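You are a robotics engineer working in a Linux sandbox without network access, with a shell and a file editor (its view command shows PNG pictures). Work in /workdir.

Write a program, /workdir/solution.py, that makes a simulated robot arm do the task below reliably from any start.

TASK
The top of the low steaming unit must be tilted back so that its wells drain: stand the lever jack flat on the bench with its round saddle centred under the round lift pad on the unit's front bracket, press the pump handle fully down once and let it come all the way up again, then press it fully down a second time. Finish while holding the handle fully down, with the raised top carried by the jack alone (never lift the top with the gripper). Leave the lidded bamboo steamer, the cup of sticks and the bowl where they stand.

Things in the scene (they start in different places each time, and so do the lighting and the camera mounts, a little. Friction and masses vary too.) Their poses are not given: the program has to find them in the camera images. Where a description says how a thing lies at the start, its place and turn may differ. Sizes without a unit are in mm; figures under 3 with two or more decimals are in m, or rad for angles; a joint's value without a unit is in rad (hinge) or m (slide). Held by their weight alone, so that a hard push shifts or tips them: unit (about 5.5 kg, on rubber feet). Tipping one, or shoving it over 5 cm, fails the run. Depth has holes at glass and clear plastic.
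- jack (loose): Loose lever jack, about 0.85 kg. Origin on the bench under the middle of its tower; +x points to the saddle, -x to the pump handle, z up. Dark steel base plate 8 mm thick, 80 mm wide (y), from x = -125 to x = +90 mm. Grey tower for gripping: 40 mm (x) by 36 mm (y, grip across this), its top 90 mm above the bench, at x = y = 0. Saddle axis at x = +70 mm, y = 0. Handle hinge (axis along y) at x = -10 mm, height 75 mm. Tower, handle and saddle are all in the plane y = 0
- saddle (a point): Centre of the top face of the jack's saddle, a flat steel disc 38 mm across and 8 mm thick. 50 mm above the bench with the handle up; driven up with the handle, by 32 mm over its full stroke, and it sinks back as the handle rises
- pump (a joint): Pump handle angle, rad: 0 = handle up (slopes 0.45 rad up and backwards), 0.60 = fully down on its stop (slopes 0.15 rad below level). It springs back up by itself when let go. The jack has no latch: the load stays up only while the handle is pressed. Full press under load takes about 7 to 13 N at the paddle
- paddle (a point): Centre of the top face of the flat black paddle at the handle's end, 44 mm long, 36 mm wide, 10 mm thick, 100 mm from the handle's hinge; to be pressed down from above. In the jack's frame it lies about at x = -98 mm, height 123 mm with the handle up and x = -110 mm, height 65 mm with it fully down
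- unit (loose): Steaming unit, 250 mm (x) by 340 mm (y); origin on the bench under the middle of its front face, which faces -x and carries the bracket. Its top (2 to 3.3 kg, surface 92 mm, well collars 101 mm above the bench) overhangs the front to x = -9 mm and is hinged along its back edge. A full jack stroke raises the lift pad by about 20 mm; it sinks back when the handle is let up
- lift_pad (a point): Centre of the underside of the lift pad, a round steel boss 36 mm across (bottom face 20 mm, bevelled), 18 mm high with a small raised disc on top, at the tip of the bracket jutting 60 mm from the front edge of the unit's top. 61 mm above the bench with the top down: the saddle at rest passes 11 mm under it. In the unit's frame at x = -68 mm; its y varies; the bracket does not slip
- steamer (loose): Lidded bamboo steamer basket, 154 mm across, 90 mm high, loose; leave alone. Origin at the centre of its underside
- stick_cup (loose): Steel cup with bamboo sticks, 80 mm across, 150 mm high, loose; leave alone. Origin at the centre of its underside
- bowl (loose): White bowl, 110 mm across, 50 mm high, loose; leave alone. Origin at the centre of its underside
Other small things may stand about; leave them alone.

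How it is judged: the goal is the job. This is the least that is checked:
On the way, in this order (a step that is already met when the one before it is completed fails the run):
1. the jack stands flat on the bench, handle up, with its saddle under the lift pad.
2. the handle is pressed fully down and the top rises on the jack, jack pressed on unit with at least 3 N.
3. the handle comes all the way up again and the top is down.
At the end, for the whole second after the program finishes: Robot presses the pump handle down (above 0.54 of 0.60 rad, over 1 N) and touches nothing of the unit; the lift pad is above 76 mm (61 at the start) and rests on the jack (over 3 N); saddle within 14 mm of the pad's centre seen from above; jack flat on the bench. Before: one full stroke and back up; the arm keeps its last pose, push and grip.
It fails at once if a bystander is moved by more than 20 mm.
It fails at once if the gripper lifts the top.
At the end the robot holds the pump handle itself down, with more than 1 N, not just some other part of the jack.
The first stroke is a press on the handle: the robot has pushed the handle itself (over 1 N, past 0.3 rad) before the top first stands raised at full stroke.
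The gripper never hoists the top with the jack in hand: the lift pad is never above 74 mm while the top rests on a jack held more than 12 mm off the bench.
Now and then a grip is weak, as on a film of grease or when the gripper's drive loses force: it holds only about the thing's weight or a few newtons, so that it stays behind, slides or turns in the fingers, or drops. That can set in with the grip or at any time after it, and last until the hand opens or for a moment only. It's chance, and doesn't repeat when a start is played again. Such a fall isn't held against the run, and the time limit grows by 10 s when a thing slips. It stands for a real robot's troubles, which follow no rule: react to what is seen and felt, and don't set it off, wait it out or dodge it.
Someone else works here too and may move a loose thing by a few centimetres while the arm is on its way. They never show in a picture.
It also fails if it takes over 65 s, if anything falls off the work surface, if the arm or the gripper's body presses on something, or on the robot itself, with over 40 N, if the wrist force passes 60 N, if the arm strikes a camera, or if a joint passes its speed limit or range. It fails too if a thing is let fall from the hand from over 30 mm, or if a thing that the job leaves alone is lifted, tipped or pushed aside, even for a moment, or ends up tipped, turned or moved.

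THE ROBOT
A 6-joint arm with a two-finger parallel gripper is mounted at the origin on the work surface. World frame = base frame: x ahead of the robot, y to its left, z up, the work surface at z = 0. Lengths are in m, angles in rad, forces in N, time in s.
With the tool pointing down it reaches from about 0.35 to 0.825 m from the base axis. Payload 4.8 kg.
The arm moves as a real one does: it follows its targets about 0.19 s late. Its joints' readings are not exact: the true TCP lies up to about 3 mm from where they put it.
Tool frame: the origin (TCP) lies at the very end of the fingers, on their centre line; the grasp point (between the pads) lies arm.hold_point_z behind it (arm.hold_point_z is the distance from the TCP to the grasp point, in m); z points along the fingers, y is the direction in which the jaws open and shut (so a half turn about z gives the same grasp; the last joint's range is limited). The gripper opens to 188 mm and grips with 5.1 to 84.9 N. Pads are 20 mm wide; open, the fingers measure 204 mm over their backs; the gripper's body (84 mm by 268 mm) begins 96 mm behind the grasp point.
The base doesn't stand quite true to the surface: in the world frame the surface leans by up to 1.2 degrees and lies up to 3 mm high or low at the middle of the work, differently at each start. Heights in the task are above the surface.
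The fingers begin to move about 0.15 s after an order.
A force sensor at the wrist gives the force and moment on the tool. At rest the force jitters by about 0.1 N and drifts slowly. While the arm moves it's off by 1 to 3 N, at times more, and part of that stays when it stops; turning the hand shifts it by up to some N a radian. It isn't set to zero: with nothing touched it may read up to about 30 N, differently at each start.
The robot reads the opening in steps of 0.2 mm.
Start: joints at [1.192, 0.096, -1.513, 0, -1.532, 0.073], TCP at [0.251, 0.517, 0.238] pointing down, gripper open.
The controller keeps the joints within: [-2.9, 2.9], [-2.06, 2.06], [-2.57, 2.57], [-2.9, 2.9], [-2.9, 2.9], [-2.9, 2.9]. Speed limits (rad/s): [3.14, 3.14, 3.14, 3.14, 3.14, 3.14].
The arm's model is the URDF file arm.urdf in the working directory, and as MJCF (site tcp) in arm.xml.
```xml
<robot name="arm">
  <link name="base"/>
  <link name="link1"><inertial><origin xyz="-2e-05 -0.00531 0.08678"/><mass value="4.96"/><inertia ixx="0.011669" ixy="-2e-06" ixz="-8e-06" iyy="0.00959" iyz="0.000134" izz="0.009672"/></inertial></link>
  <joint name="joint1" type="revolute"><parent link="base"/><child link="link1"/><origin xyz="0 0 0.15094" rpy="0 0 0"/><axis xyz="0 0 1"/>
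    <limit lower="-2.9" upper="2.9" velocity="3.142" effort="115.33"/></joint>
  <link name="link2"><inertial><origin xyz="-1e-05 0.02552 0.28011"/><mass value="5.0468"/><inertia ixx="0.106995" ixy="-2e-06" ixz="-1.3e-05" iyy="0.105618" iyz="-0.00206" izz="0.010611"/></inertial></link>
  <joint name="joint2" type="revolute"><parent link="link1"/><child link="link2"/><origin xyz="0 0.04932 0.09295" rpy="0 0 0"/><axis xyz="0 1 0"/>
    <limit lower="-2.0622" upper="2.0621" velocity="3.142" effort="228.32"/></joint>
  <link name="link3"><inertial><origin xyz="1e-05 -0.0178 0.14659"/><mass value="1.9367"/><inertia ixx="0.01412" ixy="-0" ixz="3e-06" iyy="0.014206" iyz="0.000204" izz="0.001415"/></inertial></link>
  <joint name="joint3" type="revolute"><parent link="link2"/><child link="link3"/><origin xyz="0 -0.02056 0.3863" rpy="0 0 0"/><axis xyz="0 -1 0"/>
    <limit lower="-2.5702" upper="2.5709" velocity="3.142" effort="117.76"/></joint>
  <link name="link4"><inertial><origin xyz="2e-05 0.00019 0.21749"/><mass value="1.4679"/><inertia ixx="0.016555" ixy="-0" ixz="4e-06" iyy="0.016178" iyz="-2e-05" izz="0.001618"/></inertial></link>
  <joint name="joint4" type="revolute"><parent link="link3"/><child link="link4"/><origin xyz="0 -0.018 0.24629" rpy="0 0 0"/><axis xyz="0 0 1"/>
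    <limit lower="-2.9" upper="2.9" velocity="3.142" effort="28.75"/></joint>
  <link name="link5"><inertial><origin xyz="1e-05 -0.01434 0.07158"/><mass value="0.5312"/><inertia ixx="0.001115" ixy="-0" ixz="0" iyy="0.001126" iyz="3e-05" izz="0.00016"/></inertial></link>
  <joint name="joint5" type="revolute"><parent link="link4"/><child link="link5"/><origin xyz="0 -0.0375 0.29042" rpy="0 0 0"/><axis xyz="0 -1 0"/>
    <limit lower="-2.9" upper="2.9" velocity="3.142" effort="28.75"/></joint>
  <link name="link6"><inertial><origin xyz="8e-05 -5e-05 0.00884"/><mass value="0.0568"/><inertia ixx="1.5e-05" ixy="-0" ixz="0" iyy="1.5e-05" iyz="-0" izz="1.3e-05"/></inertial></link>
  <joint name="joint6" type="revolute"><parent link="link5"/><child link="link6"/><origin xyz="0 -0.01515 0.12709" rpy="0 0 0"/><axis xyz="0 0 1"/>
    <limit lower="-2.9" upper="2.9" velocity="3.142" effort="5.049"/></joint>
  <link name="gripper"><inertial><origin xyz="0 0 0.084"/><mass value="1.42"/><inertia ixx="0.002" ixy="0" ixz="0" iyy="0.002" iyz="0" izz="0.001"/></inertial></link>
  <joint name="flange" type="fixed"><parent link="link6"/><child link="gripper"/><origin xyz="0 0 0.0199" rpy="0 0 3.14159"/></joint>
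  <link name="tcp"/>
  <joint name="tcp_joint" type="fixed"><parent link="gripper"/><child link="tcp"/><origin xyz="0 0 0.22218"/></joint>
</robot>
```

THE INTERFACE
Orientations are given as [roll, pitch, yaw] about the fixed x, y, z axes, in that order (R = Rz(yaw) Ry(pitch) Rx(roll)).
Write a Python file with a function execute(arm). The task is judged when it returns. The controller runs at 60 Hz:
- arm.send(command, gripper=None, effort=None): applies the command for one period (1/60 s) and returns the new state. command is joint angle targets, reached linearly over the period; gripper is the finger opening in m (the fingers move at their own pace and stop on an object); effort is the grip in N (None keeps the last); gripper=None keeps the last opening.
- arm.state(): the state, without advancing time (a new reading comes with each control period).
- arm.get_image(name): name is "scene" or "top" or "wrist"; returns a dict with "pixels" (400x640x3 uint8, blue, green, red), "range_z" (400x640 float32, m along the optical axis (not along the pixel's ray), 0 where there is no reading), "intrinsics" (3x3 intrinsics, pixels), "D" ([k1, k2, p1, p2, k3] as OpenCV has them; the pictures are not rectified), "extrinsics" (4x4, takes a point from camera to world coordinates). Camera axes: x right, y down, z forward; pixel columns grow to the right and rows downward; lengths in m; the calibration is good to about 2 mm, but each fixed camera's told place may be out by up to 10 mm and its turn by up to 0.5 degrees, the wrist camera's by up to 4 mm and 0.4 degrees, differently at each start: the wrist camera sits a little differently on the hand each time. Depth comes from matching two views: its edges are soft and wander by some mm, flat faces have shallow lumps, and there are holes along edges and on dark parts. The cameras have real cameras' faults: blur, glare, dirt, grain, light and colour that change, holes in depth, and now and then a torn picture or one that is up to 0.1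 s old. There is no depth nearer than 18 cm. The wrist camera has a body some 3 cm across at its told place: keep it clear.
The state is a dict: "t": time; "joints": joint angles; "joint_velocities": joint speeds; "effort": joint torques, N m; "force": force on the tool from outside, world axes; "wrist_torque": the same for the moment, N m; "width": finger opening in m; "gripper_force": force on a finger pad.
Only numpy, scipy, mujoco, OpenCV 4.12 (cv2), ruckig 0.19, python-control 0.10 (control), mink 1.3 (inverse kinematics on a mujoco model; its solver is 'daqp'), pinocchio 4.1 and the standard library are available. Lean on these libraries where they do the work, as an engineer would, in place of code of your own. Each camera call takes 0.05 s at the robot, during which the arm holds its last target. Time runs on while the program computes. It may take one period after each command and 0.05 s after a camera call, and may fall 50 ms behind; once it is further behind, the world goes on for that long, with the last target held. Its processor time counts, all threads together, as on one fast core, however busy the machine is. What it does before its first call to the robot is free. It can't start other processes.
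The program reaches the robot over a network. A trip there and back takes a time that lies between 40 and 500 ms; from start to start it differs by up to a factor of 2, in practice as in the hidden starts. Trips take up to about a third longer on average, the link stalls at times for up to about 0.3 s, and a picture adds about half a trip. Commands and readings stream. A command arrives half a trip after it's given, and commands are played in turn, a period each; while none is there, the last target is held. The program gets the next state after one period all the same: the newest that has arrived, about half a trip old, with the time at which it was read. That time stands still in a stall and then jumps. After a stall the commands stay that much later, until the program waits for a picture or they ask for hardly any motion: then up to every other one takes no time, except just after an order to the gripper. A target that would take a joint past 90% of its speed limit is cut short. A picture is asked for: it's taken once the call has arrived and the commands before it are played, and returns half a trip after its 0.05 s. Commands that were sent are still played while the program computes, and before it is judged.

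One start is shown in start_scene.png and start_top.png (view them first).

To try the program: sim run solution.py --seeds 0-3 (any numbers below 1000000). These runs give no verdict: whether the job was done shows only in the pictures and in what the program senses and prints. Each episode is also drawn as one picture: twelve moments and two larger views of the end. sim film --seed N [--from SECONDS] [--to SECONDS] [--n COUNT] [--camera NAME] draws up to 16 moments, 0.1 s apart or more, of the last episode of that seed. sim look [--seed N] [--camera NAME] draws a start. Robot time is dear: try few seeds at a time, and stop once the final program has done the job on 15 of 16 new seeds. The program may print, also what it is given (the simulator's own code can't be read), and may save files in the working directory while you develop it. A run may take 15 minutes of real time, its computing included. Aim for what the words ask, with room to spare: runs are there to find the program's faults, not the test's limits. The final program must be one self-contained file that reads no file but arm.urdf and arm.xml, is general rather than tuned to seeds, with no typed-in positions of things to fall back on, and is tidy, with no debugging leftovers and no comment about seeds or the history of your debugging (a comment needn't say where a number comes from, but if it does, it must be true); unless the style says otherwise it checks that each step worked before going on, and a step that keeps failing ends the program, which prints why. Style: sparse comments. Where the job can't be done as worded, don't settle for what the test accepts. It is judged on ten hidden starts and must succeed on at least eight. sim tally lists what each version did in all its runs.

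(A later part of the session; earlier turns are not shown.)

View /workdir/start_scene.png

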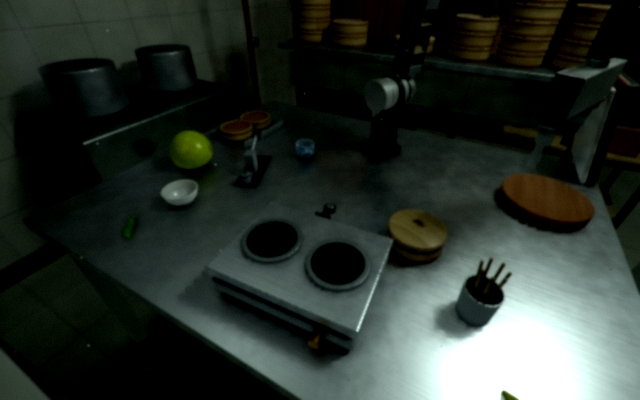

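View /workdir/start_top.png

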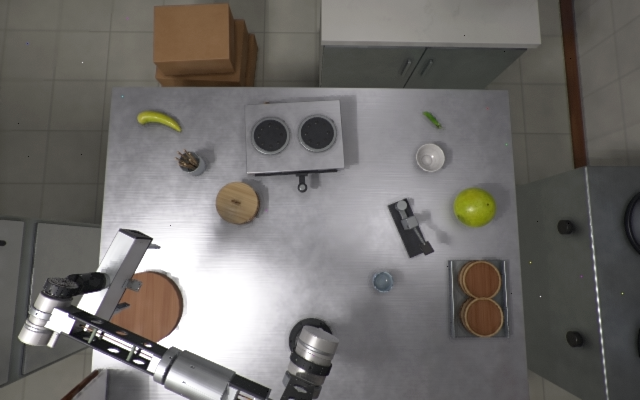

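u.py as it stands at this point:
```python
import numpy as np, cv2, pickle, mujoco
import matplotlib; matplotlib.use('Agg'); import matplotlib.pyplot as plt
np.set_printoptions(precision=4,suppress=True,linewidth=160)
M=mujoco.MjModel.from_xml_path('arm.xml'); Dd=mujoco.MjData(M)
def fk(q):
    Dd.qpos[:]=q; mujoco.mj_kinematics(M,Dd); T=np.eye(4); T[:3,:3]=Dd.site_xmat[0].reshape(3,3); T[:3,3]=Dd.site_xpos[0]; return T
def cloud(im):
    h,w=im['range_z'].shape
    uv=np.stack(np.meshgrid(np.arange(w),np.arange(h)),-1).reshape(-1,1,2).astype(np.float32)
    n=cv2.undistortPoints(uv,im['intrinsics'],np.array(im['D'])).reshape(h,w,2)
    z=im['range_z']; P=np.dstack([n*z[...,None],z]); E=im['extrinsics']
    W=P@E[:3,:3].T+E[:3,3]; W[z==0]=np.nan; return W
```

```bash
cd /workdir; cat > solution.py <<'E'
"""Stand the lever jack under the steaming unit's lift pad and pump it twice.

Hand poses are (x, y, z, yaw), fingers down, in a frame levelled to the bench.
Poses of things on the bench are (x, y, heading).
"""
from collections import deque, namedtuple

import cv2
import mink
import mujoco
import numpy as np
import ruckig
from scipy.spatial.transform import Rotation

DT = 1 / 60
WRIST_RANGE = 2.82
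SHOULDER_OFFSET = 0.0419
MIN_REACH, MAX_REACH = 0.36, 0.80
TRAVEL, CARRY, NEAR, GENTLE, CREEP = 0.5, 0.25, 0.16, 0.06, 0.008

SADDLE_X = 0.070
HINGE_X, HINGE_Z = -0.010, 0.075
UP_SLOPE, STROKE = 0.45, 0.60
PADDLE_FACE = 0.005
PRESS_RADIUS = 0.108
FINGER_HALF = 0.010
TOWER_WIDTH = 0.036
PAD_X = -0.068

LOOK_Z, ABOVE_TOWER_Z, GRASP_Z, ARM_ONLY_Z = 0.19, 0.105, 0.058, 0.168
LOOK_WIDTH, GRASP_WIDTH, GRIP_FORCE = 0.11, 0.076, 60.0
CARRY_LIFTS = (0.025, 0.075, 0.125, 0.18)
SLIDE_LIFT = 0.005
STAND_OFF = 0.070
CENTRED = 0.005
STOP_FORCE = 6.0

MAP_LOW, MAP_HIGH = np.array([-0.05, -0.85]), np.array([1.15, 0.85])
COARSE, FINE = 0.005, 0.0015


class Failure(Exception):
    """A step did not work."""


def wrap(angle):
    return (angle + np.pi) % (2 * np.pi) - np.pi


def ahead(pose, x, y=0.0):
    """Bench position of the point (x, y) in the frame of pose."""
    c, s = np.cos(pose[-1]), np.sin(pose[-1])
    return np.array([pose[0] + c * x - s * y, pose[1] + s * x + c * y])


def local(pose, x, y):
    c, s = np.cos(pose[-1]), np.sin(pose[-1])
    dx, dy = x - pose[0], y - pose[1]
    return c * dx + s * dy, c * dy - s * dx


def distance(a, b):
    return float(np.hypot(a[0] - b[0], a[1] - b[1]))


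def neutral_yaw(x, y):
    """Hand yaw at which the last joint is in the middle of its range."""
    return np.arctan2(y, x) + SHOULDER_OFFSET / np.hypot(x, y)


def hand_yaw(position, heading):
    """Reachable hand yaw along heading, or against it where the wrist cannot turn so far."""
    middle = neutral_yaw(position[0], position[1])
    turn = wrap(heading - middle)
    return middle + (turn if abs(turn) < WRIST_RANGE else wrap(turn + np.pi))


# ---------------------------------------------------------------- perception

Match = namedtuple("Match", "pose misfit seen")


class HeightMap:
    """Highest point per cell; NaN where nothing was seen."""

    def __init__(self, points, cell):
        self.cell = cell
        shape = np.ceil((MAP_HIGH - MAP_LOW) / cell).astype(int)
        self.z = np.full(shape, -np.inf, np.float32)
        points = points[np.isfinite(points[..., 2])]
        np.maximum.at(self.z, self.index(points[:, 0], points[:, 1]), points[:, 2])
        self.z[[0, -1], :] = self.z[:, [0, -1]] = -np.inf
        self.z[np.isinf(self.z)] = np.nan

    def index(self, x, y):
        return tuple(np.clip((v - low) / self.cell, 0, n - 1).astype(np.int32)
                     for v, low, n in zip((x, y), MAP_LOW.tolist(), self.z.shape))

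    def at(self, x, y):
        return self.z[self.index(x, y)]

    def fill_from(self, other):
        self.z = np.where(np.isnan(self.z), other.z, self.z)
        return self

    def paint(self, pose, x0, x1, half_width, value):
        corners = [ahead(pose, x, y) for x, y in
                   ((x0, -half_width), (x1, -half_width), (x1, half_width), (x0, half_width))]
        cells = ((np.array(corners) - MAP_LOW) / self.cell).astype(np.int32)
        cv2.fillConvexPoly(self.z, np.ascontiguousarray(cells[:, ::-1]), value)


def place(poses, x, y):
    """Points (x, y) carried to each of many poses."""
    poses = poses.astype(np.float32)[..., None]
    c, s = np.cos(poses[..., 2, :]), np.sin(poses[..., 2, :])
    return poses[..., 0, :] + c * x - s * y, poses[..., 1, :] + s * x + c * y


def pose_grid(pose, spans, steps):
    axes = [np.arange(-round(span / step), round(span / step) + 1) * step
            for span, step in zip(spans, steps)]
    x, y, turn = (a.ravel() for a in np.meshgrid(*axes))
    return np.c_[ahead(pose, x, y).T, pose[2] + turn]


class Shape:
    """A thing seen from above: sample points, each with the band of heights expected there."""

    def __init__(self, bands, x_range, half_width, count=9000):
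        rng = np.random.default_rng(0)
        x, y = rng.uniform(*x_range, count), rng.uniform(-half_width, half_width, count)
        low, high = bands(x, y)
        near_edge = np.zeros(count, bool)
        reach = 0.035 * (x_range[1] - x_range[0])
        for dx, dy in ((reach, 0), (-reach, 0), (0, reach), (0, -reach)):
            near_edge |= np.abs(bands(x + dx, y + dy)[1] - high) > 0.015
        keep = np.isfinite(high) & (near_edge | (rng.random(count) < 0.3))
        self.x, self.y, self.low, self.high = (v[keep].astype(np.float32) for v in (x, y, low, high))

    def best(self, heights, poses, tolerance, count=None, unseen=0.3):
        part = slice(count)
        z = heights.at(*place(poses, self.x[part], self.y[part]))
        error = np.maximum(np.maximum(self.low[part] - z, z - self.high[part]), 0)
        cost = np.minimum(error / tolerance, 1) ** 2
        seen = np.isfinite(cost)
        i = np.where(seen, cost, np.float32(unseen)).mean(axis=1).argmin()
        return Match(poses[i], cost[i][seen[i]].mean() if seen[i].any() else 1.0, seen[i].mean())

    def fit(self, heights, pose, spans, tolerance):
        """Coarse-to-fine search within spans (x, y, heading) of pose."""
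        steps = np.array([0.007, 0.007, 0.07])
        match = self.best(heights, pose_grid(pose, spans, steps), max(tolerance, 0.008), 350)
        for _ in range(3):
            match = self.best(heights, pose_grid(match.pose, steps * 0.8, steps * 0.4), tolerance)
            steps *= 0.4
        return match


def jack_bands(x, y):
    z = np.zeros_like(x)
    handle = HINGE_Z + (HINGE_X - x) * np.tan(UP_SLOPE) + PADDLE_FACE / np.cos(UP_SLOPE)
    for inside, height in (
            ((x > -0.125) & (x < 0.090) & (abs(y) < 0.040), 0.008),
            ((x > 0) & (x < SADDLE_X) & (abs(y) < 0.010), 0.020),
            (np.hypot(x - SADDLE_X, y) < 0.019, 0.050),
            ((x > -0.080) & (x < 0) & (abs(y) < 0.006), handle),
            ((x > -0.118) & (x < -0.078) & (abs(y) < 0.018), handle),
            ((abs(x) < 0.020) & (abs(y) < TOWER_WIDTH / 2), 0.090)):
        z = np.where(inside, height, z)
    return np.where(z > 0, z, -np.inf), z


def pad_bands(x, y):
    bracket = (np.hypot(x, y) < 0.018) | ((x > 0) & (abs(y) < 0.011))
    top, unknown = x > 0.053, x > 0.040
    return (np.select([top, unknown, bracket], [0.076, -np.inf, 0.077], -np.inf),
            np.select([top, unknown, bracket], [0.095, np.inf, 0.083], 0.060))


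def unit_bands(x, y):
    top = (x > -0.009) & (x < 0.250) & (abs(y) < 0.170)
    return np.where(top, 0.088, -np.inf), np.where(top, 0.103, 0.040)


JACK = Shape(jack_bands, (-0.137, 0.102), 0.052)
PAD = Shape(pad_bands, (-0.034, 0.070), 0.060)
UNIT = Shape(unit_bands, (-0.040, 0.280), 0.200, 5000)


def fit_plane(points, tolerance):
    """Slopes and offset of the bench among points."""
    p = points[::4, ::4].reshape(-1, 3)
    p = p[(abs(p[:, 2]) < 0.05) & (np.hypot(p[:, 0], p[:, 1]) < 0.9)]
    if len(p) < 300:
        return None
    a = np.c_[p[:, :2], np.ones(len(p))]
    plane = np.array([0, 0, np.median(p[:, 2])])
    for scale in (3, 2, 1, 1):
        near = abs(a @ plane - p[:, 2]) < scale * tolerance
        plane = np.linalg.lstsq(a[near], p[near, 2], rcond=None)[0]
    return plane


class View:
    """One depth picture as bench-frame points, with z measured from the bench it shows."""
    rays = {}

    def __init__(self, name, image, bench):
        depth = image["range_z"]
        if name not in self.rays:
            v, u = np.indices(depth.shape, np.float32)
            flat = cv2.undistortPoints(np.dstack([u, v]).reshape(-1, 1, 2),
                                       np.asarray(image["intrinsics"]), np.asarray(image["D"]))
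            self.rays[name] = np.dstack([flat.reshape(*depth.shape, 2), np.ones_like(u)])
        camera = (np.linalg.inv(bench) @ image["extrinsics"])[:3]
        points = cv2.transform(self.rays[name] * depth[..., None], camera)
        # Pixels that straddle an edge hang in mid-air.
        box = np.ones((3, 3), np.uint8)
        step = cv2.dilate(depth, box) - cv2.erode(np.where(depth > 0, depth, np.float32(9)), box)
        own = ((points[..., 2] > ARM_ONLY_Z) & (depth > 0)).astype(np.uint8)
        points[(depth <= 0) | (step > 0.035 * depth) | (cv2.dilate(own, box, iterations=3) > 0)] = np.nan
        self.plane = fit_plane(points, 0.002 if name == "wrist" else 0.010)
        if self.plane is not None:
            points[..., 2] -= self.floor(points[..., 0], points[..., 1])
        self.depth, self.points = depth, points

    def floor(self, x, y):
        a, b, c = self.plane.tolist()
        return a * x + b * y + c

    def height(self, pose, x0, x1, half_width):
        """Median height over a rectangle in the frame of pose."""
        x, y = local(pose, self.points[..., 0], self.points[..., 1])
        z = self.points[..., 2][(x > x0) & (x < x1) & (abs(y) < half_width)]
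        return float(np.median(z)) if len(z) > 15 else np.nan


def tall_cells(heights, low, high, stride):
    cells = np.argwhere((heights.z[::stride, ::stride] > low) & (heights.z[::stride, ::stride] < high))
    xy = MAP_LOW + (cells * stride + 0.5) * heights.cell
    return xy[np.hypot(*xy.T) > 0.3]


def with_headings(xy, headings):
    return np.c_[np.repeat(xy, len(headings), axis=0), np.tile(headings, len(xy))]


def search_unit(heights):
    """The unit anywhere on the bench, with its front on the robot's side."""
    centres = tall_cells(heights, 0.08, 0.115, 4)
    if not len(centres):
        raise Failure("the steaming unit is not in view")
    poses = with_headings(centres, np.arange(-0.75, 0.76, 0.125))
    poses[:, :2] = ahead(poses.T, -0.12).T
    rough = UNIT.best(heights, poses, 0.03, 250, unseen=0.6)
    match = UNIT.fit(heights, rough.pose, (0.028, 0.028, 0.14), 0.025)
    if match.misfit > 0.3:
        raise Failure("nothing in view has the shape of the steaming unit")
    return match.pose


def search_jack(heights, unit, ruled_out):
    towers = tall_cells(heights, 0.06, 0.115, 2)
    x, y = local(unit, *towers.T)
    keep = ((x < -0.02) | (abs(y) > 0.19)) & (np.hypot(*towers.T) < MAX_REACH + 0.03)
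    for pose in ruled_out:
        keep &= np.hypot(*(towers - pose[:2]).T) > 0.03
    if not keep.any():
        raise Failure("the jack is not in view")
    poses = with_headings(towers[keep], np.arange(-np.pi, np.pi, np.pi / 20))
    rough = JACK.best(heights, poses, 0.04, 220, unseen=0.5)
    return JACK.fit(heights, rough.pose, (0.014, 0.014, 0.14), 0.04).pose


# ------------------------------------------------------------------ planning

def plan_carry(obstacles, jack, yaw, pad):
    """Lowest clear route from jack to a spot facing the pad, as (lift, jack poses).

    yaw is the hand's yaw on the jack, which fixes how far it can turn either way.
    """
    rng = np.random.default_rng(0)
    count = 900
    skew = rng.choice([0, 0, 0, -0.25, 0.25, -0.5, 0.5], count)
    goal = np.tile(pad, (count, 1))
    goal[:, 2] += skew
    goal[:, :2] = ahead(goal.T, -SADDLE_X - STAND_OFF).T
    middle = neutral_yaw(goal[:, 0], goal[:, 1])
    goal[:, 2] = jack[2] - yaw + middle + wrap(goal[:, 2] - jack[2] + yaw - middle)

    shares = np.sort(rng.random((count, 2, 1)), axis=1)
    vias = jack + shares * (goal - jack)[:, None]
    detour = rng.normal(0, 1, vias.shape) * [0.07, 0.07, 0.5] * rng.random((count, 1, 1)) * 1.5
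    stops = np.digitize(np.arange(count), [40, 450])
    vias += detour * (stops > 0)[:, None, None]
    vias[stops == 1, 1] = (vias[stops == 1, 0] + goal[stops == 1]) / 2
    knots = np.concatenate([np.tile(jack, (count, 1, 1)), vias, goal[:, None]], axis=1)
    legs = np.diff(knots, axis=1)
    lengths = np.linalg.norm(legs * [1, 1, 0.13], axis=2)
    t = np.linspace(0, 1, 15)[1:, None]
    route = (knots[:, :-1, None] + t * legs[:, :, None]).reshape(count, -1, 3)

    radius = np.hypot(route[..., 0], route[..., 1])
    twist = route[..., 2] - jack[2] + yaw - neutral_yaw(route[..., 0], route[..., 1])
    start_radius = np.hypot(*jack[:2])
    reachable = ((radius > min(MIN_REACH, start_radius - 0.002))
                 & (radius < max(MAX_REACH, start_radius + 0.002))
                 & (abs(twist) < WRIST_RANGE + 0.04)).all(axis=1)
    side = np.linspace(-0.125, 0.090, 9)
    outline = np.array([(x, y) for x in side for y in (-0.04, 0.04)]
                       + [(side[0], 0), (side[-1], 0)], np.float32).T
    cells = obstacles.index(*place(route, *outline))
    start_cells = obstacles.index(*place(jack, *outline))
    weights = np.repeat(lengths, len(t), axis=1) / len(t)

    for lift in CARRY_LIFTS:
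        blocked = cv2.medianBlur((obstacles.z > lift - 0.012).astype(np.uint8), 3)
        room = cv2.distanceTransform(1 - blocked, cv2.DIST_L2, 5) * obstacles.cell
        gap = room[cells].min(axis=2)
        needed = np.clip(room[start_cells].min() - 0.001, 0.004, 0.018)
        clear = reachable & (gap.min(axis=1) >= needed) & (gap[:, -1] >= 0.015)
        if clear.any():
            crowding = (np.maximum(1 - gap / 0.05, 0) ** 2 * weights).sum(axis=1)
            cost = lengths.sum(axis=1) + 12 * crowding + 0.05 * stops + 0.4 * abs(skew)
            i = np.where(clear, cost, np.inf).argmin()
            return lift, knots[i, [*range(1, stops[i] + 1), 3]]
    raise Failure("there is no clear way to carry the jack to the pad")


def fingertip_on_paddle(angle):
    """Fingertip (x, z) in the jack's frame that rides on the paddle without sliding."""
    slope = UP_SLOPE - angle
    c, s = np.cos(slope), np.sin(slope)
    x = HINGE_X - PRESS_RADIUS * c + PADDLE_FACE * s + FINGER_HALF
    z = HINGE_Z + PRESS_RADIUS * s + PADDLE_FACE * c
    # Below level the paddle meets the fingertips' front edge.
    return x, z - 2 * FINGER_HALF * min(np.tan(slope), 0)


# -------------------------------------------------------------------- motion

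def profile(start, goal, speeds):
    """Jerk-limited straight line from start to goal, one point per period."""
    size = len(start)
    generator, request = ruckig.Ruckig(size, DT), ruckig.InputParameter(size)
    output = ruckig.OutputParameter(size)
    request.current_position, request.target_position = list(start), list(goal)
    request.max_velocity = list(speeds)
    request.max_acceleration = [3.5 * v for v in speeds]
    request.max_jerk = [25 * v for v in speeds]
    request.synchronization = ruckig.Synchronization.Phase
    while generator.update(request, output) == ruckig.Result.Working:
        yield np.array(output.new_position)
        output.pass_to_input(request)
    yield np.array(goal, float)


class Robot:
    def __init__(self, arm):
        model = mujoco.MjModel.from_xml_path("arm.xml")
        self.commanded, self.sensed = mink.Configuration(model), mink.Configuration(model)
        self.task = mink.FrameTask("tcp", "site", position_cost=1.0, orientation_cost=1.0)
        self.limits = [mink.ConfigurationLimit(model, min_distance_from_limits=0.01)]
        self.arm, self.state = arm, arm.state()
        self.commanded.update(self.state["joints"])
        self.forces = deque([self.state["force"]], maxlen=7)
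        self.width = self.effort = None
        self.bench = np.eye(4)
        self.pose = self.measured()

    def level(self, plane):
        self.bench[:3, :3] = Rotation.from_rotvec([plane[1], -plane[0], 0]).as_matrix()
        self.bench[2, 3] = plane[2]
        self.pose = self.measured()

    def measured(self):
        joints = self.state["joints"]
        self.sensed.update(joints)
        tcp = np.linalg.inv(self.bench) @ self.sensed.get_transform_frame_to_world("tcp", "site").as_matrix()
        rough_yaw = joints[0] - joints[5]
        return np.r_[tcp[:3, 3], rough_yaw + wrap(np.arctan2(tcp[1, 0], tcp[0, 0]) - rough_yaw)]

    def force(self):
        return np.median(self.forces, axis=0)

    def step(self, pose):
        self.pose = np.array(pose, float)
        target = np.eye(4)
        target[:3, :3] = Rotation.from_euler("xyz", [np.pi, 0, pose[3]]).as_matrix()
        target[:3, 3] = pose[:3]
        self.task.set_target(mink.SE3.from_matrix(self.bench @ target))
        for _ in range(2):
            change = mink.solve_ik(self.commanded, [self.task], 1.0, "daqp", 1e-6, limits=self.limits)
            self.commanded.integrate_inplace(change, 1.0)
        state = self.arm.send(self.commanded.q.copy(), self.width, self.effort)
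        fresh = state["t"] > self.state["t"]
        self.state = state
        if fresh:
            self.forces.append(state["force"])
        return fresh

    def hold(self, readings):
        while readings > 0:
            readings -= self.step(self.pose)

    def follow(self, poses, alarm=None, settle=0.001):
        """Play poses and come to rest; on an alarm, stop where the hand is and return False."""
        def resting():
            waited = 0
            while settle and waited < 50:
                error = self.measured() - self.pose
                if np.linalg.norm(error * [1, 1, 1, 0.1]) < settle:
                    return
                if waited > 25 and np.abs(self.state["joint_velocities"]).max() < 0.006:
                    return
                before = self.state["t"]
                yield self.pose
                waited += self.state["t"] > before

        for stream in (poses, resting()):
            for pose in stream:
                self.step(pose)
                if alarm and alarm():
                    self.pose = self.measured()
                    self.hold(20)
                    return False
        return True

    def move(self, goal, speed, alarm=None, settle=0.001):
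        turn_rate = np.clip(5.5 * speed, 0.4, 2.0)
        return self.follow(profile(self.pose, goal, [speed] * 3 + [turn_rate]), alarm, settle)

    def move_z(self, z, speed, alarm=None, settle=0.001):
        return self.move([*self.pose[:2], z, self.pose[3]], speed, alarm, settle)

    def bump_alarm(self, limit):
        start = self.force()
        return lambda: np.linalg.norm(self.force() - start) > limit

    def set_fingers(self, width, effort=None):
        """Move the fingers and wait until they arrive or stop on something."""
        self.width, self.effort = width, effort or self.effort
        widths = deque(maxlen=6)
        for reading in range(120):
            self.hold(1)
            widths.append(self.state["width"])
            if abs(widths[-1] - width) < 0.003 or (reading > 28 and np.ptp(widths) < 0.0003):
                break
        return widths[-1]

    def view(self, name):
        for _ in range(4):
            view = View(name, self.arm.get_image(name), self.bench)
            if view.plane is not None:
                return view
        raise Failure(f"the {name} camera does not show the bench")


# ------------------------------------------------------------------- the job

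class Job:
    def __init__(self, arm):
        self.robot = Robot(arm)
        self.fixed_map = self.unit = self.unit_mark = None
        self.pad = self.pad_view = self.jack = self.jack_view = None
        self.jack_places, self.ruled_out = [], []
        self.stop_angle = None

    def say(self, text):
        print(f"{self.robot.state['t']:5.1f} s  {text}")

    def retry(self, what, step, tries):
        for _ in range(tries):
            try:
                return step()
            except Failure as failure:
                self.say(f"{what}: {failure}")
        raise Failure(f"{what} failed {tries} times")

    def run(self):
        self.robot.level(np.mean([self.robot.view(name).plane for name in ("top", "scene")], axis=0))
        self.retry("finding the unit and the jack", self.find_things, 3)
        self.retry("placing the jack", self.place_jack, 6)
        self.retry("the first stroke", self.first_stroke, 3)
        self.retry("the second stroke", self.second_stroke, 3)
        self.say("done: holding the handle down with the top raised")

    # Looking

    def survey(self):
        """Refresh the map from the fixed cameras; returns the scene camera's own map."""
        top, scene = (HeightMap(self.robot.view(name).points, COARSE) for name in ("top", "scene"))
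        top.fill_from(scene)
        self.fixed_map = top.fill_from(self.fixed_map) if self.fixed_map else top
        return scene

    def find_things(self):
        scene = self.survey()
        self.unit = search_unit(self.fixed_map)
        self.unit_mark = UNIT.fit(scene, self.unit, (0.035, 0.035, 0.07), 0.015).pose
        self.jack = search_jack(self.fixed_map, self.unit, self.ruled_out)
        self.jack_places.append(self.jack)

    def unit_moved(self, scene):
        """Carry the unit's pose along if the scene camera shows that it was shifted."""
        now = UNIT.fit(scene, self.unit_mark, (0.056, 0.056, 0.14), 0.015).pose
        if distance(now, self.unit_mark) < 0.010:
            return False
        self.unit, self.unit_mark, self.pad = self.unit + now - self.unit_mark, now, None
        return True

    def go_look(self, position, yaw):
        robot = self.robot
        if robot.pose[2] < LOOK_Z - 0.005:
            far = distance(robot.pose, position) > 0.1 or abs(robot.pose[3] - yaw) > 0.5
            robot.move_z(LOOK_Z if far else max(robot.pose[2], 0.15), CARRY, settle=0)
        robot.width = LOOK_WIDTH
        robot.move([*position, LOOK_Z, yaw], TRAVEL)

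    def see_pad(self, guess, spans, view=None):
        for _ in range(3):
            view = view or self.robot.view("wrist")
            match = PAD.fit(HeightMap(view.points, FINE), guess, spans, 0.006)
            if match.misfit < 0.15 and match.seen > 0.3:
                self.pad = match.pose
                return view
            view = None
        self.pad = None
        raise Failure("the lift pad is not where it should be")

    def find_pad(self):
        front = np.r_[ahead(self.unit, PAD_X), self.unit[2]]
        guess = PAD.best(self.fixed_map, pose_grid(front, (0.01, 0.15, 0), (0.005, 0.005, 1)), 0.03, 600).pose
        self.go_look(ahead(guess, -0.05), hand_yaw(guess, guess[2]))
        try:
            self.pad_view = self.see_pad(guess, (0.056, 0.084, 0.14))
        except Failure:
            self.find_things()
            raise
        self.say(f"lift pad at {np.round(self.pad, 3)}")

    def match_jack(self, view, guess, spans, lift=0.0):
        heights = HeightMap(view.points - np.float32([0, 0, lift]), FINE)
        if self.pad is not None:
            heights.paint(self.pad, -0.024, 0.1, 0.026, np.nan)
        return JACK.fit(heights, guess, spans, 0.006)

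    def see_jack(self, spans):
        for _ in range(3):
            view = self.robot.view("wrist")
            match = self.match_jack(view, self.jack, spans)
            if match.misfit < 0.2 and match.seen > 0.15:
                self.jack, self.jack_view = match.pose, view
                return
        raise Failure("the jack is not standing where it should be")

    def find_jack(self):
        yaw = hand_yaw(self.jack, self.jack[2])
        backwards = abs(wrap(yaw - self.jack[2])) > np.pi / 2
        self.go_look(ahead(self.jack, 0.0 if backwards else -0.035), yaw)
        try:
            self.see_jack((0.063, 0.063, 0.42))
        except Failure:
            self.search_for_jack()
            raise
        self.jack_places.append(self.jack)

    def search_for_jack(self):
        """Look for the lost jack in the wrist camera's whole picture, then with the fixed cameras."""
        view = self.robot.view("wrist")
        heights = HeightMap(view.points, COARSE)
        if len(tall_cells(heights, 0.08, 0.1, 2)):
            guess = search_jack(heights, self.unit, [])
            if self.match_jack(view, guess, (0.014, 0.014, 0.14)).misfit < 0.2:
                self.jack = guess
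                return
        self.ruled_out = [*self.ruled_out[-1:], self.jack]
        self.survey()
        self.jack = search_jack(self.fixed_map, self.unit, self.ruled_out)

    def saddle_error(self):
        return distance(ahead(self.jack, SADDLE_X), self.pad)

    def inspect(self):
        """Measure the jack, and the pad too if it is in the same picture."""
        if self.pad is None:
            self.find_pad()
        self.find_jack()
        if self.saddle_error() < 0.03:
            self.see_pad(self.pad, (0.049, 0.049, 0.14), self.jack_view)

    def obstacles(self):
        merged = HeightMap(self.pad_view.points, COARSE)
        close = HeightMap(self.jack_view.points, COARSE)
        close.paint(self.jack, -0.133, 0.097, 0.046, 0)
        fixed = np.nan_to_num(self.fixed_map.z)
        wrist, merged.z = merged.z, cv2.medianBlur(fixed, 3) - np.float32(0.008)
        merged.paint(self.pad, -0.055, 0.05, 0.055, 0)
        merged.z = np.fmax(merged.z, wrist)
        for pose in self.jack_places:
            merged.paint(pose, -0.155, 0.120, 0.056, 0)
        merged.z = np.fmax(merged.z, close.z)
        return merged

    # Placing the jack

    def place_jack(self):
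        self.inspect()
        for _ in range(3):
            if self.saddle_error() < CENTRED:
                break
            self.move_jack()
            self.inspect()
        if self.saddle_error() >= CENTRED:
            raise Failure(f"the saddle is still {1000 * self.saddle_error():.0f} mm off the pad")
        self.say(f"saddle {1000 * self.saddle_error():.1f} mm from the pad's centre")

    def move_jack(self):
        robot = self.robot
        self.say(f"jack at {np.round(self.jack, 3)}")
        yaw = hand_yaw(self.jack, self.jack[2])
        backwards = abs(wrap(yaw - self.jack[2])) > np.pi / 2
        lined_up = self.saddle_error() < STAND_OFF + 0.02 and abs(wrap(self.jack[2] - self.pad[2])) < 0.7
        if not lined_up:
            if self.unit_moved(self.survey()):
                raise Failure("the unit was moved")
            lift, route = plan_carry(self.obstacles(), self.jack, yaw, self.pad)
        grip = self.grasp(yaw)
        try:
            if not lined_up:
                self.say(f"carrying it {1000 * lift:.0f} mm above the bench in {len(route)} leg(s)")
                self.carry(grip, lift, route)
            # Gripped backwards, the saddle is out of sight: set it down and take it the other way.
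            if not backwards:
                self.slide_under(grip)
        finally:
            self.put_down(grip)

    def grasp(self, yaw):
        robot = self.robot
        planned, offset = self.jack, yaw - self.jack[2]
        floor = self.jack_view.floor(*self.jack[:2])
        if abs(yaw - robot.pose[3]) > 0.5 or distance(robot.pose, self.jack) > 0.06:
            robot.move([*self.jack[:2], LOOK_Z, yaw], TRAVEL, settle=0.01)
        robot.width = GRASP_WIDTH
        for z, speed in ((ABOVE_TOWER_Z, NEAR), (GRASP_Z, GENTLE)):
            if not robot.move([*self.jack[:2], floor + z, self.jack[2] + offset], speed, robot.bump_alarm(9)):
                raise Failure("the fingers met something on the way down")
            self.see_jack((0.028, 0.028, 0.14))
            if distance(self.jack, planned) > 0.008 or abs(self.jack[2] - planned[2]) > 0.1:
                raise Failure("the jack was moved")
        empty = robot.force()
        width = robot.set_fingers(0.0, GRIP_FORCE)
        try:
            if abs(width - TOWER_WIDTH) > 0.006:
                raise Failure(f"the fingers closed to {1000 * width:.0f} mm, not on the tower")
            self.see_jack((0.007, 0.007, 0.07))
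        except Failure:
            robot.set_fingers(GRASP_WIDTH)
            raise
        return Grip(robot, self.jack, self.jack_view, width, empty)

    def carry(self, grip, lift, route):
        robot = self.robot
        robot.move_z(grip.rest_z + lift, NEAR, robot.bump_alarm(20), settle=0.002)
        if lift > CARRY_LIFTS[0] or robot.force()[2] - grip.empty[2] > -5:
            grip.check()
        for pose in route:
            floor = self.pad_view.floor(*pose[:2]) if pose is route[-1] else grip.floor
            goal = grip.hand_for(pose, floor + grip.height + lift)
            for _ in range(3):
                if robot.move(goal, CARRY, grip.alarm(), settle=0.004):
                    break
                grip.check()
            else:
                raise Failure("the jack keeps meeting resistance")
        grip.floor = self.pad_view.floor(*robot.pose[:2])
        if lift > CARRY_LIFTS[0]:
            robot.move_z(grip.rest_z + CARRY_LIFTS[0], NEAR, grip.alarm())

    def slide_under(self, grip):
        robot = self.robot
        robot.move_z(grip.rest_z + SLIDE_LIFT + 0.001, GENTLE, robot.bump_alarm(16))
        view = grip.check()
        match = self.match_jack(view, grip.jack_pose(), (0.014, 0.007, 0), grip.lift)
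        if match.misfit < 0.2 and distance(match.pose, grip.jack_pose()) > 0.002:
            raise Failure("the jack shifted in the fingers")
        heading = grip.jack_pose()[2]
        goal = np.r_[ahead([*self.pad[:2], heading], -SADDLE_X), heading]
        robot.move_z(grip.rest_z + SLIDE_LIFT, GENTLE, settle=0)
        if not robot.move(grip.hand_for(goal, robot.pose[2]), GENTLE, robot.bump_alarm(7)):
            raise Failure("the jack slipped or met something on its way under the pad")

    def put_down(self, grip):
        """Lower the jack until the bench takes its weight, and let go."""
        robot = self.robot
        if grip.closed_on_tower():
            start = robot.force()[2]
            landed = lambda: robot.force()[2] - start > 6
            low = grip.rest_z + SLIDE_LIFT + 0.002
            if robot.pose[2] < low or robot.move_z(low, GENTLE, landed, settle=0.002):
                robot.move_z(grip.rest_z - 0.002, 1.5 * CREEP, landed)
        self.jack = grip.jack_pose()
        robot.set_fingers(GRASP_WIDTH)

    # Pumping

    def top_height(self):
        view = self.robot.view("scene")
        return view.height(self.unit_mark, 0.005, 0.045, 0.14)

    def paddle_pose(self, angle):
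        x, z = fingertip_on_paddle(angle)
        position = ahead(self.jack, x)
        return np.r_[position, self.jack_view.floor(*position) + z, hand_yaw(position, self.jack[2])]

    def swing(self, start, end, speed, alarm=None, settle=0.001):
        angles = profile([start], [end], [speed / PRESS_RADIUS])
        return self.robot.follow((self.paddle_pose(a[0]) for a in angles), alarm, settle)

    def handle_angle(self, z):
        angles = np.linspace(-0.2, STROKE + 0.2, 41)
        return np.interp(-z, [-self.paddle_pose(a)[2] for a in angles], angles)

    def press(self):
        """Push the handle onto its stop and confirm that the top has risen."""
        robot = self.robot
        clear = -0.12
        above = self.paddle_pose(clear)
        robot.width, robot.effort = 0.0, 30.0
        robot.move([*above[:2], above[2] + 0.012, above[3]], CARRY, settle=0)
        robot.move(above, NEAR)
        robot.set_fingers(0.0)
        top_down = self.top_height()
        robot.hold(7)
        free = robot.force()[2]
        push = lambda: robot.force()[2] - free

        near_stop = self.stop_angle - 0.04 if self.stop_angle else STROKE - 0.09
        if not self.swing(clear, near_stop, GENTLE, lambda: push() > 24):
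            raise Failure("the handle is blocked")
        robot.hold(5)
        load = push()
        if self.swing(near_stop, STROKE + 0.12, CREEP, lambda: push() > load + STOP_FORCE):
            raise Failure("the handle's stop was not felt")
        angle = self.handle_angle(robot.measured()[2])
        # Lean on the stop with a little more than the load.
        for _ in range(100):
            error = load + STOP_FORCE - push()
            if abs(error) < 1.5:
                break
            angle += np.clip(0.0002 * error, -0.0006, 0.0006)
            robot.step(self.paddle_pose(angle))
        robot.hold(15)
        rise = self.top_height() - top_down
        self.say(f"handle down at {angle:.2f} rad, load {load:.1f} N, push {push():.1f} N, "
                 f"top's front up {1000 * rise:.0f} mm")
        if angle < STROKE - 0.08 or push() < load + 1 or not rise > 0.010:
            raise Failure("the stroke did not raise the top fully")
        self.stop_angle = angle

    def let_up(self):
        self.swing(self.handle_angle(self.robot.pose[2]), -0.1, 1.5 * GENTLE, settle=0)

    def check_ready(self):
        """The jack must stand centred, with its handle up and the top down."""
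        self.retry("centring the jack", self.place_jack, 3)
        expected = jack_bands(np.array(-0.060), np.array(0.0))[1]
        if not self.jack_view.height(self.jack, -0.075, -0.045, 0.004) > expected - 0.003:
            raise Failure("the handle is not all the way up")

    def stroke(self):
        try:
            self.press()
        except Failure:
            self.stop_angle = None
            self.let_up()
            self.check_ready()
            raise

    def first_stroke(self):
        self.stroke()
        self.let_up()

    def second_stroke(self):
        self.check_ready()
        self.stroke()


class Grip:
    """The jack in the hand, as it was when the fingers closed."""

    def __init__(self, robot, jack, view, width, empty):
        self.robot, self.view, self.width, self.empty = robot, view, width, empty
        hand = robot.measured()
        self.offset = np.r_[local(hand, *jack[:2]), jack[2] - hand[3]]
        self.floor = view.floor(*hand[:2])
        self.height = hand[2] - self.floor
        self.lift = 0.0
        x, y = local(jack, view.points[..., 0], view.points[..., 1])
        self.pixels = ((abs(x) > 0.025) & (x > -0.12) & (x < 0.086) & (abs(y) < 0.036)
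                       & (view.points[..., 2] > 0.005) & (view.points[..., 2] < 0.055))

    @property
    def rest_z(self):
        return self.floor + self.height

    def jack_pose(self):
        hand = self.robot.measured()
        return np.r_[ahead(hand, *self.offset[:2]), hand[3] + self.offset[2]]

    def hand_for(self, jack, z):
        yaw = jack[2] - self.offset[2]
        return np.r_[ahead([*jack[:2], yaw], *-self.offset[:2]), z, yaw]

    def closed_on_tower(self):
        return abs(self.robot.state["width"] - self.width) < 0.004

    def alarm(self):
        """Goes off when the load on the wrist changes abruptly or the fingers lose the tower."""
        usual = self.robot.force()

        def changed():
            change = self.robot.force() - usual
            usual[:] += 0.02 * change
            return abs(change[2]) > 4.5 or np.hypot(*change[:2]) > 9 or not self.closed_on_tower()
        return changed

    def check(self):
        """Compare the wrist camera's picture with the one taken on gripping; measure the lift."""
        for _ in range(2):
            self.robot.hold(4)
            view = self.robot.view("wrist")
            both = self.pixels & np.isfinite(view.points[..., 2])
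            change = abs(view.depth - self.view.depth)[both]
            if self.closed_on_tower() and both.sum() > 200 and np.mean(change < 0.003) > 0.75:
                self.lift = float(np.median((view.points - self.view.points)[both][:, 2]))
                self.floor = self.robot.measured()[2] - self.lift - self.height
                return view
        raise Failure("the jack slipped in the fingers")


def execute(arm):
    try:
        Job(arm).run()
    except Failure as failure:
        print(f"Stopped: {failure}")
E
cat > off.py <<'E'
from u import *
import solution as S, time
for n,w in (('584','1'),('166',None),('1979','3')):
    d=pickle.load(open(f'd/p{n}.pkl','rb')); B=np.eye(4)
    pl=[S.View(c,d[c][0],B).plane for c in('top','scene')]; print(pl); p=np.mean(pl,0)
    B[:3,:3]=S.Rotation.from_rotvec([p[1],-p[0],0]).as_matrix();B[2,3]=p[2]
    t=time.time(); top,sc=[S.HeightMap(S.View(c,d[c][1],B).points,S.COARSE) for c in('top','scene')]; top.fill_from(sc); t1=time.time()
    u=S.search_unit(top); t2=time.time(); j=S.search_jack(top,u,[]); t3=time.time()
    m=S.UNIT.fit(sc,u,(.056,.056,.14),.015); t4=time.time()
    front=np.r_[S.ahead(u,S.PAD_X),u[2]]; g=S.PAD.best(top,S.pose_grid(front,(.01,.15,0),(.005,.005,1)),.03,600)
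    print(u,j,m,g,np.diff([t,t1,t2,t3,t4]))
    if w:
        log,ims=pickle.load(open(f'd/w{w}.pkl','rb'))
        for i,(im,s) in enumerate(ims):
            t=time.time();v=S.View('wrist',im,B);h=S.HeightMap(v.points,S.FINE);t1=time.time()
            m=S.PAD.fit(h,g.pose,(.056,.084,.14),.006) if i<5 else S.JACK.fit(h,j,(.063,.063,.42),.006)
            print(i,v.plane,m,t1-t,time.time()-t1)
print(len(S.JACK.x),len(S.PAD.x),len(S.UNIT.x))
E
OMP_NUM_THREADS=1 python off.py
```

```text
[array([-0.0184,  0.0059,  0.0039]), array([-0.0152,  0.0021, -0.0016])]
[ 0.6984  0.0607 -0.0606] [ 0.447   0.4005 -2.6888] Match(pose=array([ 0.7072,  0.0766, -0.1659]), misfit=np.float32(0.14208266), seen=np.float64(0.8921706516643225)) Match(pose=array([ 0.6314,  0.0797, -0.0606]), misfit=np.float32(0.062022086), seen=np.float64(0.905)) [0.0584 0.0663 0.2186 0.0276]
0 [-0.006  -0.0063  0.0123] Match(pose=array([ 0.6229,  0.0707, -0.1552]), misfit=np.float32(0.010666296), seen=np.float64(0.8154613466334164)) 0.06398439407348633 0.05464577674865723
1 [-0.0061 -0.0062  0.0121] Match(pose=array([ 0.6226,  0.0708, -0.1664]), misfit=np.float32(0.028782861), seen=np.float64(0.7615336658354115)) 0.031279802322387695 0.051941633224487305
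2 [-0.0059 -0.0064  0.0116] Match(pose=array([0.5928, 0.0679, 0.0699]), misfit=np.float32(0.16583602), seen=np.float64(0.7069825436408977)) 0.026674270629882812 0.0544891357421875
3 [-0.0059 -0.0064  0.0114] Match(pose=array([ 0.5903,  0.0727, -0.0371]), misfit=np.float32(0.177001), seen=np.float64(0.7175810473815462)) 0.027421236038208008 0.049591064453125
4 [-0.006  -0.0064  0.0121] Match(pose=array([ 0.6229,  0.0704, -0.0152]), misfit=np.float32(0.029868254), seen=np.float64(0.6209476309226932)) 0.030140399932861328 0.051399946212768555
5 [-0.0011 -0.0092  0.0111] Match(pose=array([ 0.4566,  0.3843, -2.7476]), misfit=np.float32(0.12593903), seen=np.float64(0.7243631613324625)) 0.030853271484375 0.11077022552490234
6 [-0.0008 -0.0089  0.0106] Match(pose=array([ 0.457 ,  0.3845, -2.7544]), misfit=np.float32(0.13423303), seen=np.float64(0.6816895275419116)) 0.03483390808105469 0.10687828063964844
7 [-0.0009 -0.0091  0.0104] Match(pose=array([ 0.4563,  0.3845, -2.7532]), misfit=np.float32(0.116085455), seen=np.float64(0.5760940561724364)) 0.029526948928833008 0.10699820518493652
[array([0.0045, 0.0162, 0.0068]), array([ 0.0021,  0.0202, -0.0032])]
[ 0.705   0.065  -0.1204] [0.5738 0.3514 2.0208] Match(pose=array([ 0.7028,  0.0719, -0.1036]), misfit=np.float32(0.12446178), seen=np.float64(0.8504453820909517)) Match(pose=array([ 0.6487,  0.0819, -0.1204]), misfit=np.float32(0.052208517), seen=np.float64(0.9733333333333334)) [0.0527 0.0469 0.121  0.0334]
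[array([ 0.0159,  0.001 , -0.0043]), array([ 0.021 ,  0.002 , -0.0158])]
[ 0.6505 -0.0279 -0.2248] [ 0.5325 -0.2573 -1.4372] Match(pose=array([ 0.6581,  0.0021, -0.2483]), misfit=np.float32(0.10925804), seen=np.float64(0.8593530239099859)) Match(pose=array([ 0.5809, -0.0274, -0.2248]), misfit=np.float32(0.043716077), seen=np.float64(0.9366666666666666)) [0.0501 0.0517 0.1789 0.0344]
0 [-0.0053  0.0051  0.003 ] Match(pose=array([ 0.5745, -0.0209, -0.2567]), misfit=np.float32(0.015786393), seen=np.float64(0.8117206982543641)) 0.028792381286621094 0.051549673080444336
1 [-0.0054  0.0052  0.003 ] Match(pose=array([ 0.5752, -0.021 , -0.3054]), misfit=np.float32(0.029851181), seen=np.float64(0.7372194513715711)) 0.028948545455932617 0.0511021614074707
2 [-0.0055  0.0053  0.0026] Match(pose=array([ 0.5735, -0.0226, -0.3637]), misfit=np.float32(0.020734645), seen=np.float64(0.38902743142144636)) 0.029381990432739258 0.05404233932495117
3 [-0.0054  0.005   0.0025] Match(pose=array([ 0.5749, -0.0217, -0.4522]), misfit=np.float32(0.0100486195), seen=np.float64(0.38684538653366585)) 0.02745509147644043 0.050350189208984375
4 [-0.0053  0.0052  0.0027] Match(pose=array([ 0.5755, -0.022 , -0.0254]), misfit=np.float32(0.043075915), seen=np.float64(0.6324812967581047)) 0.02783060073852539 0.05258536338806152
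5 [-0.0013  0.007   0.0017] Match(pose=array([ 0.5161, -0.2288, -1.4305]), misfit=np.float32(0.1489155), seen=np.float64(0.6886566514260831)) 0.029766082763671875 0.1304948329925537
6 [-0.0014  0.0072  0.0017] Match(pose=array([ 0.5157, -0.228 , -1.4283]), misfit=np.float32(0.11748554), seen=np.float64(0.553015458306118)) 0.03017592430114746 0.11002159118652344
7 [-0.0013  0.0071  0.0016] Match(pose=array([ 0.5167, -0.229 , -1.4305]), misfit=np.float32(0.10419098), seen=np.float64(0.4600478989767037)) 0.03237557411193848 0.12226366996765137
4593 3208 2133
/workdir/solution.py:137: RuntimeWarning: invalid value encountered in subtract
  near_edge |= np.abs(bands(x + dx, y + dy)[1] - high) > 0.015
```

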